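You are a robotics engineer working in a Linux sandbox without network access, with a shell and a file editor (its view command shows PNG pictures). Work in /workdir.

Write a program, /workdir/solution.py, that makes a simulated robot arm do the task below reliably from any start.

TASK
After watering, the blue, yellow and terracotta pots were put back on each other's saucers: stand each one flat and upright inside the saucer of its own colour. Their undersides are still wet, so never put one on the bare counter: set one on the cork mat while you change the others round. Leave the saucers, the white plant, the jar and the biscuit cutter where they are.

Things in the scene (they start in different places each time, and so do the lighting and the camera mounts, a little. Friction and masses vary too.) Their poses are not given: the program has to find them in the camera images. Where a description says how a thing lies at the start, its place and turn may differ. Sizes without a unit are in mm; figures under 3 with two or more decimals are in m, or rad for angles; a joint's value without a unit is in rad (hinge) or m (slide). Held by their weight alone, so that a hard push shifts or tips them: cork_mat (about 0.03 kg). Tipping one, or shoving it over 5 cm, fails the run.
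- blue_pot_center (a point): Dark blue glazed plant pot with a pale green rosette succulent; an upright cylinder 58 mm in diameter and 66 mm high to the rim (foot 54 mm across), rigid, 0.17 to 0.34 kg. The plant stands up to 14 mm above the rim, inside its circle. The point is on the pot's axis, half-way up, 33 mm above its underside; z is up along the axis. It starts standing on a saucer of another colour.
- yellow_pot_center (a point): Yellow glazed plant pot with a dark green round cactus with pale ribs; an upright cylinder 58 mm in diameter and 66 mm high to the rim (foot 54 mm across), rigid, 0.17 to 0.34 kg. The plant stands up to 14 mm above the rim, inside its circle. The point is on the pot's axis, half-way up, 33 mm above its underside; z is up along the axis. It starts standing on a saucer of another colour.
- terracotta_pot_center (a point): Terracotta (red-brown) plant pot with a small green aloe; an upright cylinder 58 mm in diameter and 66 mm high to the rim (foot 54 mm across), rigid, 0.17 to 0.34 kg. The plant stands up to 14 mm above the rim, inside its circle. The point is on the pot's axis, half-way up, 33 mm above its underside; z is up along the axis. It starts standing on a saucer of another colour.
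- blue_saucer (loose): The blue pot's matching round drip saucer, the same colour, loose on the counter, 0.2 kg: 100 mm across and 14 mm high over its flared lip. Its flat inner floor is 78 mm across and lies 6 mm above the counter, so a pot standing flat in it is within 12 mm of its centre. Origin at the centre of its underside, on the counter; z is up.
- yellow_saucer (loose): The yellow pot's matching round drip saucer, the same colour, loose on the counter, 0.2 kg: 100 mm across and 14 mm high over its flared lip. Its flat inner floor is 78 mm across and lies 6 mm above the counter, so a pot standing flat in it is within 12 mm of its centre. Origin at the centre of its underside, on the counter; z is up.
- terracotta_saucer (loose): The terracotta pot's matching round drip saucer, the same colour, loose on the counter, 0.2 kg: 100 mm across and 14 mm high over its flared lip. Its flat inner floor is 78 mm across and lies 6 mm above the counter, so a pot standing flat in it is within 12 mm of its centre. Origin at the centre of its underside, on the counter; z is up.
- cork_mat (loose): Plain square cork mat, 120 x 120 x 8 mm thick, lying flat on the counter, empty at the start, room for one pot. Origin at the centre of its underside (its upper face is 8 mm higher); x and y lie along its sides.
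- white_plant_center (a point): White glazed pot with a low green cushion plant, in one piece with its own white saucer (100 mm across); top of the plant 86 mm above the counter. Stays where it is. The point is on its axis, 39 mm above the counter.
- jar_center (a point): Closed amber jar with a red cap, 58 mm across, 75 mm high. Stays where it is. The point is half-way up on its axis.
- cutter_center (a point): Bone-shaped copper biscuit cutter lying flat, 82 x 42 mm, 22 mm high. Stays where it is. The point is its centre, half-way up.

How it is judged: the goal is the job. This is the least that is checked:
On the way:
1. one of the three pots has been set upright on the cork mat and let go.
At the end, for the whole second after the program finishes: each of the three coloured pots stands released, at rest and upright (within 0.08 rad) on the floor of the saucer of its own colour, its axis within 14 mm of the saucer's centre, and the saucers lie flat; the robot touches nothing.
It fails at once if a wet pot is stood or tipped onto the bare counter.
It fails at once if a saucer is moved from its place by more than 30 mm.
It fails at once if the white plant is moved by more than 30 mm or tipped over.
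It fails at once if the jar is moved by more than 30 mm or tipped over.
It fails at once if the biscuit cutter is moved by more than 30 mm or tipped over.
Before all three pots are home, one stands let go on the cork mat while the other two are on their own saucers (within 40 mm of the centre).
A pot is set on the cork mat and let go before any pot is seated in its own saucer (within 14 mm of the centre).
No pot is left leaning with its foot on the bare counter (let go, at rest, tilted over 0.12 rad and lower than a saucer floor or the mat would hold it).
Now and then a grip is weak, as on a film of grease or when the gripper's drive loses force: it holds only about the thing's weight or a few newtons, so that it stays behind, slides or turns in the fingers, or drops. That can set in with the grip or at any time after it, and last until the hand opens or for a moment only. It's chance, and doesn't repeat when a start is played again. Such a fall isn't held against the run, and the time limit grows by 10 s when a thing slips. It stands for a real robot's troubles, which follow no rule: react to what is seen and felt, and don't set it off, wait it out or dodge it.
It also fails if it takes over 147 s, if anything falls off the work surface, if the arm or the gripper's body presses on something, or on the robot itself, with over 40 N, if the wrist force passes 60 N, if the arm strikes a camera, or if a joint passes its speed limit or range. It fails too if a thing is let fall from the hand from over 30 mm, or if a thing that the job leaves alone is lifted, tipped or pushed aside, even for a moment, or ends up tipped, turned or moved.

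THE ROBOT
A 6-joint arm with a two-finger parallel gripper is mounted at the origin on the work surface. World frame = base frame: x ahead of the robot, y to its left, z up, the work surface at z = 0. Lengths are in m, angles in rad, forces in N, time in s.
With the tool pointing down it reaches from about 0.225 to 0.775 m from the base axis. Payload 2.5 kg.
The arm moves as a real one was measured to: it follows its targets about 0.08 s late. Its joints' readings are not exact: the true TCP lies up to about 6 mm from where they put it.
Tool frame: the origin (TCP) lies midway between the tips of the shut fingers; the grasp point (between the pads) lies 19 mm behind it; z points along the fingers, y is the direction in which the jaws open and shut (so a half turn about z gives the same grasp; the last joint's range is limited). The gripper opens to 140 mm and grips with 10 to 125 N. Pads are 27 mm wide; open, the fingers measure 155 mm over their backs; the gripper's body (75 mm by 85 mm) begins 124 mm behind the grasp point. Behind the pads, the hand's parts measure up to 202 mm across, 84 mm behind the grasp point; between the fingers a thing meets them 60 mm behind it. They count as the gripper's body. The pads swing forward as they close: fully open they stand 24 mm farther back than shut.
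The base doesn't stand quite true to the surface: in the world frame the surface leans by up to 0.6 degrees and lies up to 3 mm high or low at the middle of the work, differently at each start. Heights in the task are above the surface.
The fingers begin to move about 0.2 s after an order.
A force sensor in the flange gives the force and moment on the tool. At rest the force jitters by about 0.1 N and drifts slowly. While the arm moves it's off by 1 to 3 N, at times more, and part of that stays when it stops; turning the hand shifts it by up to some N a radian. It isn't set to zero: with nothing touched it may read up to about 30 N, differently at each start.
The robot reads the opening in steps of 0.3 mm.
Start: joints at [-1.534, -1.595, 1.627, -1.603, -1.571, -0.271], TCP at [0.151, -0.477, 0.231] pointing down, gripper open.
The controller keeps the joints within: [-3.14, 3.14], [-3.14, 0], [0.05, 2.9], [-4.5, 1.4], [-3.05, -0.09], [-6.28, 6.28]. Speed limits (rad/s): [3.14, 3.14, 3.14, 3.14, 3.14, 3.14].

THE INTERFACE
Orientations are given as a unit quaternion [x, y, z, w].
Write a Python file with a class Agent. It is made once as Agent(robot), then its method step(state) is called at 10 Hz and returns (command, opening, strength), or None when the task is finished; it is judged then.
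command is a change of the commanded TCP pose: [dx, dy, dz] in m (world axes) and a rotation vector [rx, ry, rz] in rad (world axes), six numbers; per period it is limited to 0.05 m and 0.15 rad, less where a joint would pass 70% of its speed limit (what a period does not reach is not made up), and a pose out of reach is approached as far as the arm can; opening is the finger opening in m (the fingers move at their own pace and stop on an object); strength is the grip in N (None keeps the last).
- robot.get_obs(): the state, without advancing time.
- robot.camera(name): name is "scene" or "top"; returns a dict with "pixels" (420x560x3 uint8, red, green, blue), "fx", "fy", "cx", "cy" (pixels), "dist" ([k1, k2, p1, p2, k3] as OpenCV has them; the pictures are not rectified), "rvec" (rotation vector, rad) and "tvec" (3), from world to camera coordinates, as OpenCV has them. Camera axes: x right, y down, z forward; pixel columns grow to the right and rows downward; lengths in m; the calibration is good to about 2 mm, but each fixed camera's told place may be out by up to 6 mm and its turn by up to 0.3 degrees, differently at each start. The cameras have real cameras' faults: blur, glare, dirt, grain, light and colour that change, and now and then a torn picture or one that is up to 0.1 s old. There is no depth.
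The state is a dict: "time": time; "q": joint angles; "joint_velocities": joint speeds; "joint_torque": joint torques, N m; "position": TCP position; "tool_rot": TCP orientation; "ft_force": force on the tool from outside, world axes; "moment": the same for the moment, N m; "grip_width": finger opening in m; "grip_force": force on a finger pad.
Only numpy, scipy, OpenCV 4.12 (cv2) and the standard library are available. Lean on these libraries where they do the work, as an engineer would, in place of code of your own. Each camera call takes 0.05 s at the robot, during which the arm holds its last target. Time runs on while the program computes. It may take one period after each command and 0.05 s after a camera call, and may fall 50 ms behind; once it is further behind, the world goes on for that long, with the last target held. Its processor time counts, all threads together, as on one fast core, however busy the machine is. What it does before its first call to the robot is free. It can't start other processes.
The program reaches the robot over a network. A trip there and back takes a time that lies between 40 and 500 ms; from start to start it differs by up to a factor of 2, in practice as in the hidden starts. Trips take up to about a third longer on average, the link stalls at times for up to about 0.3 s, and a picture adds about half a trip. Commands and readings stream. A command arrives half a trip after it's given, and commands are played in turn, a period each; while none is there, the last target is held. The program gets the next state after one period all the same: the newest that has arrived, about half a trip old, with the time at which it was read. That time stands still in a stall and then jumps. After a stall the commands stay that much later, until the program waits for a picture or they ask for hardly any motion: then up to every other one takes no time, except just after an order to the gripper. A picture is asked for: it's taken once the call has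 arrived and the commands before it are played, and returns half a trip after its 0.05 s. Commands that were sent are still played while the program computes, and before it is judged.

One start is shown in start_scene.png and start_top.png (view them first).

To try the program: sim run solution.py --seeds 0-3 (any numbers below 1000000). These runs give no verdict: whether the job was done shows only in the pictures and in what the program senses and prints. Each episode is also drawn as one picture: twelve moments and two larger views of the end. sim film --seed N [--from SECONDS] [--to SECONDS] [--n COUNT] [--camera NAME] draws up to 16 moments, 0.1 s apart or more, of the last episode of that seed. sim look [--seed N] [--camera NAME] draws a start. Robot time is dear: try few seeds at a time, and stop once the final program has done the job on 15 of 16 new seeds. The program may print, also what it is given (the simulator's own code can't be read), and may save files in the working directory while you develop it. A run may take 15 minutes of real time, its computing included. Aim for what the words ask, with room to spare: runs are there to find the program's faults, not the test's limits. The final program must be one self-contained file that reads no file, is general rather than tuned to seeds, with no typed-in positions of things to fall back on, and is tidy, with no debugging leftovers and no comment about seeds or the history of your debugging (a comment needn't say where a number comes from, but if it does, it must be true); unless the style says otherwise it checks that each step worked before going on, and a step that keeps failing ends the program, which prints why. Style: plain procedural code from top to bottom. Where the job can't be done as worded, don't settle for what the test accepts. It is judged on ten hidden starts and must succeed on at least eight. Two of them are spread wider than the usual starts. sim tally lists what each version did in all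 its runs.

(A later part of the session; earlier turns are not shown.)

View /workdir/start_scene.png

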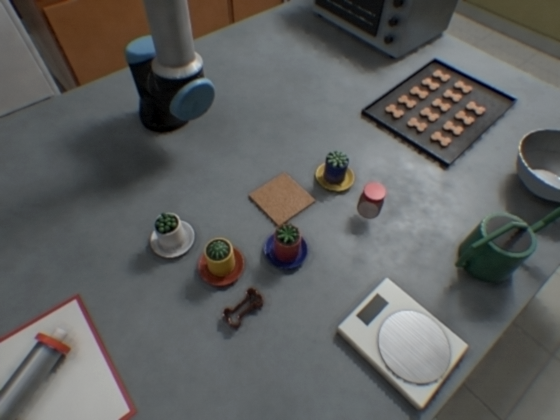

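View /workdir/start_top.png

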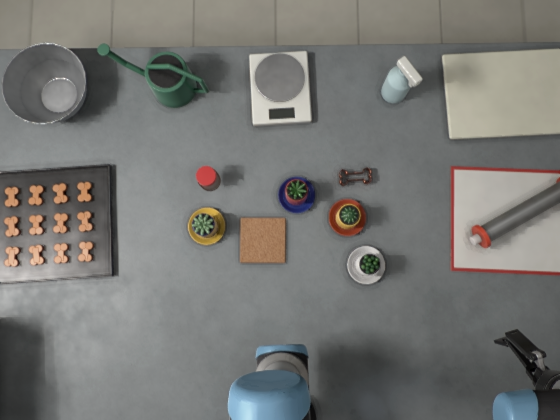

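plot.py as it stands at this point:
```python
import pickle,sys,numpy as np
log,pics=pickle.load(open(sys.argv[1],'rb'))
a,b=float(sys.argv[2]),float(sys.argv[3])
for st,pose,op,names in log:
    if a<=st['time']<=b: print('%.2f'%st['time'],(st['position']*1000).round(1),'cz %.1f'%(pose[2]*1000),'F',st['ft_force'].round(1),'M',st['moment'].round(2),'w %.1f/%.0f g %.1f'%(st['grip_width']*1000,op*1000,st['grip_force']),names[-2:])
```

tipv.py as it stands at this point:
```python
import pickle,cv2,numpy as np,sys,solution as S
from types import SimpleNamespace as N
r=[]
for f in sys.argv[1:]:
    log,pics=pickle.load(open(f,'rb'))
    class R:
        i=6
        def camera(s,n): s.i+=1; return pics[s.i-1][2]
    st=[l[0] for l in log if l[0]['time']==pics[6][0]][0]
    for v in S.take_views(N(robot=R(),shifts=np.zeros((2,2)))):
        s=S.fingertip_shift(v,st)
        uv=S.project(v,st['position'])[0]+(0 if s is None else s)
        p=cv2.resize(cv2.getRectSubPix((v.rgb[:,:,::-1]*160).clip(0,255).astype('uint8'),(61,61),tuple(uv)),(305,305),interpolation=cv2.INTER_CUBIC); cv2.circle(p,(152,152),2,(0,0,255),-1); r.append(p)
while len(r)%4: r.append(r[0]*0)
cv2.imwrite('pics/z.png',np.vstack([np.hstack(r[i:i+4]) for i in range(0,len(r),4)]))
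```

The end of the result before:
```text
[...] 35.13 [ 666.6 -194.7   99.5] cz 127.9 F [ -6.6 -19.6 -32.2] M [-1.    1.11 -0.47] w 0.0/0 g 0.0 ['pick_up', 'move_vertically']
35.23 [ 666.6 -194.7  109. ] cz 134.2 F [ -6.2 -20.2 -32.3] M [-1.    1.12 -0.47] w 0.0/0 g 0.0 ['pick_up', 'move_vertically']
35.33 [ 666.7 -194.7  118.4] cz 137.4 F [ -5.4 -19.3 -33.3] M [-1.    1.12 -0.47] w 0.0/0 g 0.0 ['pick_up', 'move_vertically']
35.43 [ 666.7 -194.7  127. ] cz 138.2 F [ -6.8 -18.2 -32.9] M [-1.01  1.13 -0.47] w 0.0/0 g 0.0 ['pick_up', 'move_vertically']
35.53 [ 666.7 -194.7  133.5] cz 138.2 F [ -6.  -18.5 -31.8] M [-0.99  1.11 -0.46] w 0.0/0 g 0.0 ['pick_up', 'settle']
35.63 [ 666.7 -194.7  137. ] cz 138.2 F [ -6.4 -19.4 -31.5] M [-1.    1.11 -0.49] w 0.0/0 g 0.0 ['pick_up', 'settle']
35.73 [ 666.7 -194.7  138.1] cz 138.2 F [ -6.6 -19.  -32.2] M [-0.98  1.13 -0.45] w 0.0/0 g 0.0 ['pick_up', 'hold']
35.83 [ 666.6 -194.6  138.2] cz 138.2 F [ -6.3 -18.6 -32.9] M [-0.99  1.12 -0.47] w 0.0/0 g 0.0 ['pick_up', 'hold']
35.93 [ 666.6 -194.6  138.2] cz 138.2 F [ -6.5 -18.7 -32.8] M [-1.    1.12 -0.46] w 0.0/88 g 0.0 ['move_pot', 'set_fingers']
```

```bash
cd /workdir; cat > an2.py <<'E'
import pickle,sys,glob,numpy as np,solution as S,cv2,itertools
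from types import SimpleNamespace as N
cv2.setNumThreads(1)
for f in sys.argv[1:]:
    log,pics=pickle.load(open(f,'rb'))
    if len(log)<500 or not pics: continue
    o=[];nz=[]
    for k,g in itertools.groupby(log,key=lambda l:('pick_up' in l[3] and 'move_vertically' in l[3])):
        if k: g=list(g); i=[j for j,l in enumerate(log) if l is g[-1]][0]; o.append('%.1f'%(1000*(g[0][0]['grip_width']-log[i+7][0]['grip_width'])))
    for k,g in itertools.groupby(log,key=lambda l:('set_down' in l[3] and 'descend' in l[3])):
        if k: z=np.array([l[0]['ft_force'][2] for l in g]); nz.append((z[:-4]-z[0]).max() if len(z)>5 else 0)
    def views(p):
        it=iter(p); return S.take_views(N(robot=N(camera=lambda n:next(it)[2]),shifts=np.zeros((2,2))))
    v0,v1=views(pics[:6]),views(pics[-6:]); w=S.find_layout(v0); w.mat_turn=S.find_mat_turn(v0[0],w.fixed['mat']); S.measure(v0,w); a={k:v.copy() for k,v in w.fixed.items()}
    w.under={c:c for c in S.COLOURS}; w.pots={c:a[c] for c in S.COLOURS}; S.measure(v1,w)
    print(f[-14:],'narrowing',o,'noise %.1f'%max(nz),'moved',[round(1000*float(np.linalg.norm(w.fixed[k]-a[k])),1) for k in (*S.COLOURS,'mat')],'turn %.3f'%((S.find_mat_turn(v1[0],w.fixed['mat'])-w.mat_turn+np.pi/4)%(np.pi/2)-np.pi/4),'off',[round(1000*float(np.linalg.norm(w.fixed[k]-w.pots[k])),1) for k in S.COLOURS])
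E
OMP_NUM_THREADS=1 python3 an2.py data/run_*.pkl;  python3 plot.py data/run_1799217873_5101.pkl 14 24 | cut -c1-140 | awk 'NR%2'
```

```text
17053_8758.pkl narrowing ['0.0', '0.0', '0.0', '0.0'] noise 1.6 moved [0.3, 0.2, 0.7, 0.1] turn 0.001 off [1.8, 3.4, 0.7]
9217222_29.pkl narrowing ['0.8', '0.0', '0.0', '0.0'] noise 1.1 moved [0.4, 0.8, 0.8, 0.2] turn -0.001 off [2.1, 6.2, 2.5]
7222_45636.pkl narrowing ['0.0', '0.0', '0.0', '0.0'] noise 1.8 moved [0.1, 0.9, 0.9, 0.3] turn -0.000 off [5.1, 1.0, 5.4]
7223_57418.pkl narrowing ['0.0', '0.0', '0.0', '0.0'] noise 1.8 moved [0.7, 0.4, 1.0, 0.4] turn 0.001 off [3.3, 1.5, 1.7]
17223_9520.pkl narrowing ['0.0', '0.6', '0.0', '0.3'] noise 2.4 moved [0.6, 0.5, 1.1, 0.1] turn 0.004 off [2.9, 6.4, 1.4]
7338_44742.pkl narrowing ['0.0', '0.0', '0.0', '0.0'] noise 1.6 moved [0.8, 0.1, 1.0, 0.0] turn -0.001 off [4.4, 1.5, 5.8]
7347_10204.pkl narrowing ['0.0', '0.0', '0.0', '0.0'] noise 1.7 moved [0.4, 0.3, 0.6, 0.1] turn -0.001 off [4.9, 2.0, 0.5]
7873_27271.pkl narrowing ['0.3', '0.0', '0.3', '0.0'] noise 1.2 moved [0.4, 0.2, 0.5, 0.2] turn 0.003 off [1.6, 1.8, 1.2]
17873_5101.pkl narrowing ['0.0', '57.0', '0.0', '0.0', '0.0'] noise 1.9 moved [0.1, 0.3, 0.5, 0.2] turn -0.000 off [2.4, 0.9, 1.9]
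7874_40574.pkl narrowing ['0.0', '0.8', '0.0', '0.0'] noise 1.6 moved [0.4, 0.3, 0.7, 0.0] turn 0.000 off [2.6, 7.0, 3.6]
7874_55543.pkl narrowing ['0.0', '0.0', '0.3', '0.8'] noise 1.7 moved [0.5, 0.2, 1.6, 0.0] turn -0.000 off [0.3, 3.1, 7.0]
17997_9204.pkl narrowing ['0.0', '0.0', '0.0', '0.0'] noise 2.1 moved [0.3, 0.4, 0.1, 0.1] turn 0.000 off [2.0, 2.5, 2.8]
8019_62200.pkl narrowing ['0.0', '0.0', '0.0', '0.0'] noise 1.7 moved [0.3, 0.3, 0.2, 0.1] turn 0.001 off [2.6, 0.6, 6.4]
8022_46845.pkl narrowing ['0.0', '0.0', '0.0', '0.0'] noise 1.8 moved [0.2, 0.8, 0.6, 0.3] turn 0.002 off [4.0, 4.5, 5.9]
8044_25058.pkl narrowing ['0.0', '0.0', '0.0', '0.0'] noise 1.4 moved [0.6, 0.1, 0.1, 0.1] turn -0.001 off [1.6, 2.3, 1.1]
14.05 [415.2 284.9  69.7] cz 54.6 F [ -5.9 -19.  -31.6] M [-1.49  0.29  0.12] w 88.1/88 g 0.0 ['pick_up', 'descend']
14.25 [415.2 284.9  56.3] cz 41.7 F [ -6.  -17.8 -31.1] M [-1.47  0.27  0.08] w 88.1/88 g 0.0 ['pick_up', 'descend']
14.38 [415.2 284.9  47.4] cz 35.0 F [ -5.4 -18.6 -32.1] M [-1.5   0.27  0.08] w 88.1/88 g 0.0 ['pick_up', 'descend']
14.65 [415.2 284.9  35.6] cz 34.4 F [ -5.  -18.5 -32.4] M [-1.49  0.27  0.09] w 88.1/88 g 0.0 ['pick_up', 'descend']
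14.85 [415.2 284.9  34.4] cz 34.4 F [ -5.7 -19.2 -31.9] M [-1.51  0.28  0.1 ] w 88.1/88 g 0.0 ['pick_up', 'descend']
15.04 [415.2 284.9  34.4] cz 34.4 F [ -6.1 -19.2 -31.7] M [-1.51  0.28  0.1 ] w 88.1/0 g 0.0 ['pick_up', 'set_fingers']
15.25 [415.2 284.9  34.5] cz 34.4 F [ -5.6 -19.1 -31.8] M [-1.5   0.28  0.1 ] w 78.1/0 g 0.0 ['pick_up', 'set_fingers']
15.45 [415.2 285.   34.5] cz 34.4 F [ -6.4 -18.3 -29.1] M [-1.31  0.54  0.12] w 57.5/0 g 12.1 ['pick_up', 'hold']
15.65 [415.3 285.   34.5] cz 35.2 F [ -6.5 -18.5 -29.4] M [-1.3   0.54  0.11] w 57.5/0 g 12.1 ['pick_up', 'move_vertically']
15.85 [415.  284.8  34.9] cz 44.3 F [ -5.3 -18.8 -35. ] M [-1.48  0.28  0.09] w 57.5/0 g 12.5 ['pick_up', 'move_vertically']
16.05 [414.9 284.7  42.5] cz 61.8 F [ -4.8 -17.8 -35.7] M [-1.5   0.25  0.08] w 57.5/0 g 12.5 ['pick_up', 'move_vertically']
16.25 [415.  284.8  59.2] cz 80.1 F [ -4.8 -19.4 -35.3] M [-1.5   0.25  0.07] w 57.5/0 g 12.5 ['pick_up', 'move_vertically']
16.45 [415.  284.8  77.5] cz 94.6 F [ -6.8 -18.  -35.6] M [-1.5   0.28  0.1 ] w 57.5/0 g 12.5 ['pick_up', 'move_vertically']
16.65 [415.1 284.9  92.7] cz 98.4 F [ -4.8 -18.9 -34.7] M [-1.51  0.27  0.07] w 57.5/0 g 12.5 ['pick_up', 'move_vertically']
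16.84 [415.1 284.8  97.9] cz 98.4 F [ -6.1 -17.8 -35. ] M [-1.48  0.29  0.12] w 57.5/0 g 12.5 ['pick_up', 'settle']
17.05 [415.  284.8  98.1] cz 98.4 F [ -6.  -18.1 -35.9] M [-1.51  0.29  0.11] w 57.5/0 g 12.5 ['pick_up', 'hold']
17.25 [415.  284.7  98.2] cz 98.4 F [ -6.1 -17.7 -35.6] M [-1.44  0.28  0.11] w 57.5/0 g 12.5 ['move_pot', 'carry']
17.45 [415.5 277.9  98.1] cz 98.4 F [ -6.3 -16.6 -36.8] M [-1.2   0.3   0.06] w 57.5/0 g 12.5 ['move_pot', 'carry']
17.65 [417.6 249.6  98.2] cz 98.4 F [ -4.  -17.6 -35.9] M [-1.38  0.35  0.03] w 57.5/0 g 12.5 ['move_pot', 'carry']
17.84 [420.3 212.1  98.2] cz 98.4 F [ -6.7 -18.5 -33.9] M [-1.43  0.42  0.02] w 57.5/0 g 12.5 ['move_pot', 'carry']
18.05 [423.3 170.7  98.2] cz 98.4 F [ -6.9 -19.2 -35.7] M [-1.43  0.52 -0.06] w 57.5/0 g 12.5 ['move_pot', 'carry']
18.18 [425.2 144.2  98.2] cz 98.4 F [ -8.1 -18.4 -34.8] M [-1.42  0.59 -0.07] w 57.5/0 g 12.5 ['move_pot', 'carry']
18.44 [428.8  93.   98.2] cz 98.4 F [ -4.8 -19.7 -34.8] M [-1.38  0.7  -0.17] w 57.5/0 g 12.5 ['move_pot', 'carry']
18.65 [431.6  53.1  98.2] cz 98.4 F [ -5.3 -20.4 -36.2] M [-1.51  0.75 -0.22] w 57.5/0 g 12.5 ['move_pot', 'carry']
18.85 [433.2  30.3  98.2] cz 98.4 F [ -5.5 -20.  -35.3] M [-1.51  0.79 -0.26] w 57.5/0 g 12.5 ['carry', 'settle']
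18.90 [433.3  28.3  98.2] cz 98.4 F [ -5.6 -19.4 -36.2] M [-1.4   0.84 -0.26] w 57.5/0 g 12.5 ['carry', 'settle']
19.25 [433.4  26.8  98.2] cz 97.0 F [ -6.2 -18.3 -35.6] M [-1.27  0.83 -0.25] w 57.5/0 g 12.5 ['set_down', 'descend']
19.45 [433.5  26.8  97.1] cz 91.8 F [ -6.3 -18.2 -34.6] M [-1.25  0.82 -0.25] w 57.5/0 g 12.5 ['set_down', 'descend']
19.64 [433.4  26.8  92.6] cz 85.2 F [ -6.3 -18.9 -34.2] M [-1.27  0.83 -0.26] w 57.5/0 g 12.5 ['set_down', 'descend']
19.85 [433.4  26.8  85.8] cz 78.5 F [ -5.9 -19.5 -35. ] M [-1.26  0.82 -0.27] w 57.5/0 g 12.5 ['set_down', 'descend']
20.04 [433.4  26.8  79.4] cz 71.9 F [ -6.6 -19.5 -35.6] M [-1.29  0.85 -0.26] w 57.5/0 g 12.5 ['set_down', 'descend']
20.24 [433.4  26.8  72.8] cz 65.3 F [ -6.2 -19.  -34.2] M [-1.25  0.82 -0.26] w 57.5/0 g 12.5 ['set_down', 'descend']
20.44 [433.4  26.8  66.2] cz 58.7 F [ -6.3 -18.5 -34.8] M [-1.27  0.82 -0.27] w 57.5/0 g 12.5 ['set_down', 'descend']
20.65 [433.4  26.8  59.3] cz 52.0 F [ -5.2 -18.9 -34.7] M [-1.27  0.82 -0.26] w 57.5/0 g 12.5 ['set_down', 'descend']
20.85 [433.4  26.8  52.8] cz 46.8 F [ -5.7 -19.3 -35.9] M [-1.28  0.82 -0.28] w 57.5/0 g 12.5 ['set_down', 'descend']
21.05 [433.4  26.8  48.3] cz 45.4 F [ -6.2 -19.4 -35.6] M [-1.27  0.83 -0.27] w 57.5/0 g 12.5 ['set_down', 'descend']
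21.25 [433.3  26.8  45.4] cz 45.4 F [ -5.9 -19.  -34.4] M [-1.25  0.81 -0.27] w 57.5/0 g 12.5 ['set_down', 'descend']
21.45 [433.4  26.8  45.2] cz 45.4 F [ -5.7 -18.9 -33.9] M [-1.25  0.8  -0.27] w 57.5/0 g 12.5 ['set_down', 'descend']
21.64 [433.4  26.8  45.2] cz 44.8 F [ -5.6 -18.8 -34.1] M [-1.24  0.8  -0.27] w 57.5/0 g 12.5 ['set_down', 'descend']
21.85 [433.4  26.8  44.8] cz 43.6 F [ -5.6 -19.1 -34.4] M [-1.25  0.8  -0.27] w 57.5/0 g 12.5 ['set_down', 'descend']
22.05 [433.4  26.8  43.9] cz 42.4 F [ -5.4 -19.1 -34.4] M [-1.27  0.8  -0.28] w 57.5/0 g 12.5 ['set_down', 'descend']
22.25 [433.4  26.8  42.7] cz 41.3 F [ -6.2 -18.8 -34.9] M [-1.26  0.82 -0.26] w 57.5/0 g 12.5 ['set_down', 'descend']
22.45 [433.4  26.8  41.5] cz 40.1 F [ -6.  -18.2 -35.5] M [-1.26  0.82 -0.26] w 57.5/0 g 12.5 ['set_down', 'descend']
22.64 [433.4  26.8  40.4] cz 38.9 F [ -6.  -18.9 -35. ] M [-1.27  0.82 -0.27] w 57.5/0 g 12.5 ['set_down', 'descend']
22.84 [433.4  26.8  39.2] cz 37.7 F [ -6.2 -19.1 -34.5] M [-1.26  0.82 -0.26] w 57.5/0 g 12.5 ['set_down', 'descend']
23.04 [433.4  26.8  38.1] cz 36.5 F [ -5.5 -19.  -35. ] M [-1.27  0.82 -0.28] w 57.5/0 g 12.5 ['set_down', 'descend']
23.25 [433.4  26.8  37.4] cz 35.3 F [ -6.2 -18.9 -34.9] M [-1.27  0.84 -0.25] w 57.5/0 g 12.5 ['set_down', 'descend']
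23.45 [433.8  26.7  36.9] cz 37.1 F [-14.1 -16.8 -11.4] M [-0.68  3.45 -0.27] w 57.5/0 g 14.0 ['set_down', 'hold']
23.64 [434.1  26.7  36.8] cz 37.1 F [-13.4 -16.7 -13.9] M [-0.65  3.07 -0.21] w 57.5/88 g 13.9 ['move_pot', 'set_fingers']
23.84 [433.6  26.7  37. ] cz 37.1 F [ -5.  -18.9 -33.4] M [-1.3   0.62 -0.28] w 57.5/88 g 12.6 ['move_pot', 'set_fingers']
```

```bash
cd /workdir; cat > ov.py <<'E'
import pickle,sys,numpy as np,solution as S,cv2
from types import SimpleNamespace as N
rows=[]
for f,sh in (('data/run_1799217873_5101.pkl',[[1.12,1.81],[-1.25,-.38]]),('data/run_1799218019_62200.pkl',[[.13,3.97],[-3.17,2.19]]),('data/run_1799218022_46845.pkl',[[.23,3.71],[-.41,.6]])):
    log,pics=pickle.load(open(f,'rb'))
    it=iter(pics); V=S.take_views(N(robot=N(camera=lambda n:next(it)[2]),shifts=np.array(sh))); w=S.find_layout(V); r=[]
    for p,s in w.under.items():
        fits=[S.fit_group(v,w,[('support',s,w.fixed[s]),('pot',p,w.pots[p])]) for v in V]
        print(p,[(1000*(x-w.fixed[s])).round(1).tolist() for x in fits],w.fixed[s].round(3))
        for v,x,c in zip(V,fits,(pics[0][2],pics[3][2])):
            uv=S.project(v,np.r_[w.fixed[s],0.03])[0].round()
            im=cv2.resize(cv2.getRectSubPix(c['pixels'][:,:,::-1].copy(),(65,65),tuple(uv)),(260,260),interpolation=cv2.INTER_CUBIC)
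            a=np.linspace(0,2*np.pi,24)
            for xy,rad,z in ((x[0],.05,.014),(x[1],.029,.072)):
                for q in S.project(v,np.c_[xy[0]+rad*np.cos(a),xy[1]+rad*np.sin(a),a*0+z]): cv2.circle(im,((q-uv+32.5)*4-.5).round().astype(int),1,(255,0,255),-1)
            r.append(im)
    rows.append(np.hstack(r))
cv2.imwrite('pics/z.png',np.vstack(rows))
E
python3 ov.py; python3 tipv.py data/run_1799217873_5101.pkl >/dev/null; cp pics/z.png pics/z2.png; python3 ov.py >/dev/null
```

View /workdir/pics/z.png

```text
blue [[[2.1, -1.8], [6.1, -0.8]], [[-2.3, 0.9], [1.8, 1.7]]] [ 0.663 -0.195]
yellow [[[2.8, -2.9], [0.2, -3.7]], [[-2.4, 1.4], [-4.6, -0.0]]] [ 0.53  -0.333]
terracotta [[[2.0, 0.1], [0.9, 0.4]], [[0.0, -0.1], [-4.1, 3.7]]] [0.415 0.285]
blue [[[1.6, -0.6], [-1.9, -3.9]], [[-3.0, 7.9], [-4.9, 3.7]]] [0.45  0.217]
yellow [[[1.9, -2.4], [4.0, -2.3]], [[-5.0, 0.8], [-2.7, -1.0]]] [ 0.595 -0.283]
terracotta [[[0.4, -3.8], [2.9, 1.5]], [[-5.2, 1.4], [-2.8, 6.1]]] [ 0.54 -0.02]
blue [[[-0.8, 1.7], [1.2, -2.1]], [[-1.7, 4.3], [-1.0, 1.7]]] [ 0.475 -0.073]
yellow [[[-0.3, -1.4], [-1.4, 2.7]], [[0.0, 2.5], [-0.6, 5.9]]] [ 0.573 -0.293]
terracotta [[[-3.3, -1.3], [-1.4, -2.1]], [[-3.9, -0.3], [-5.7, 1.5]]] [0.493 0.215]
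```

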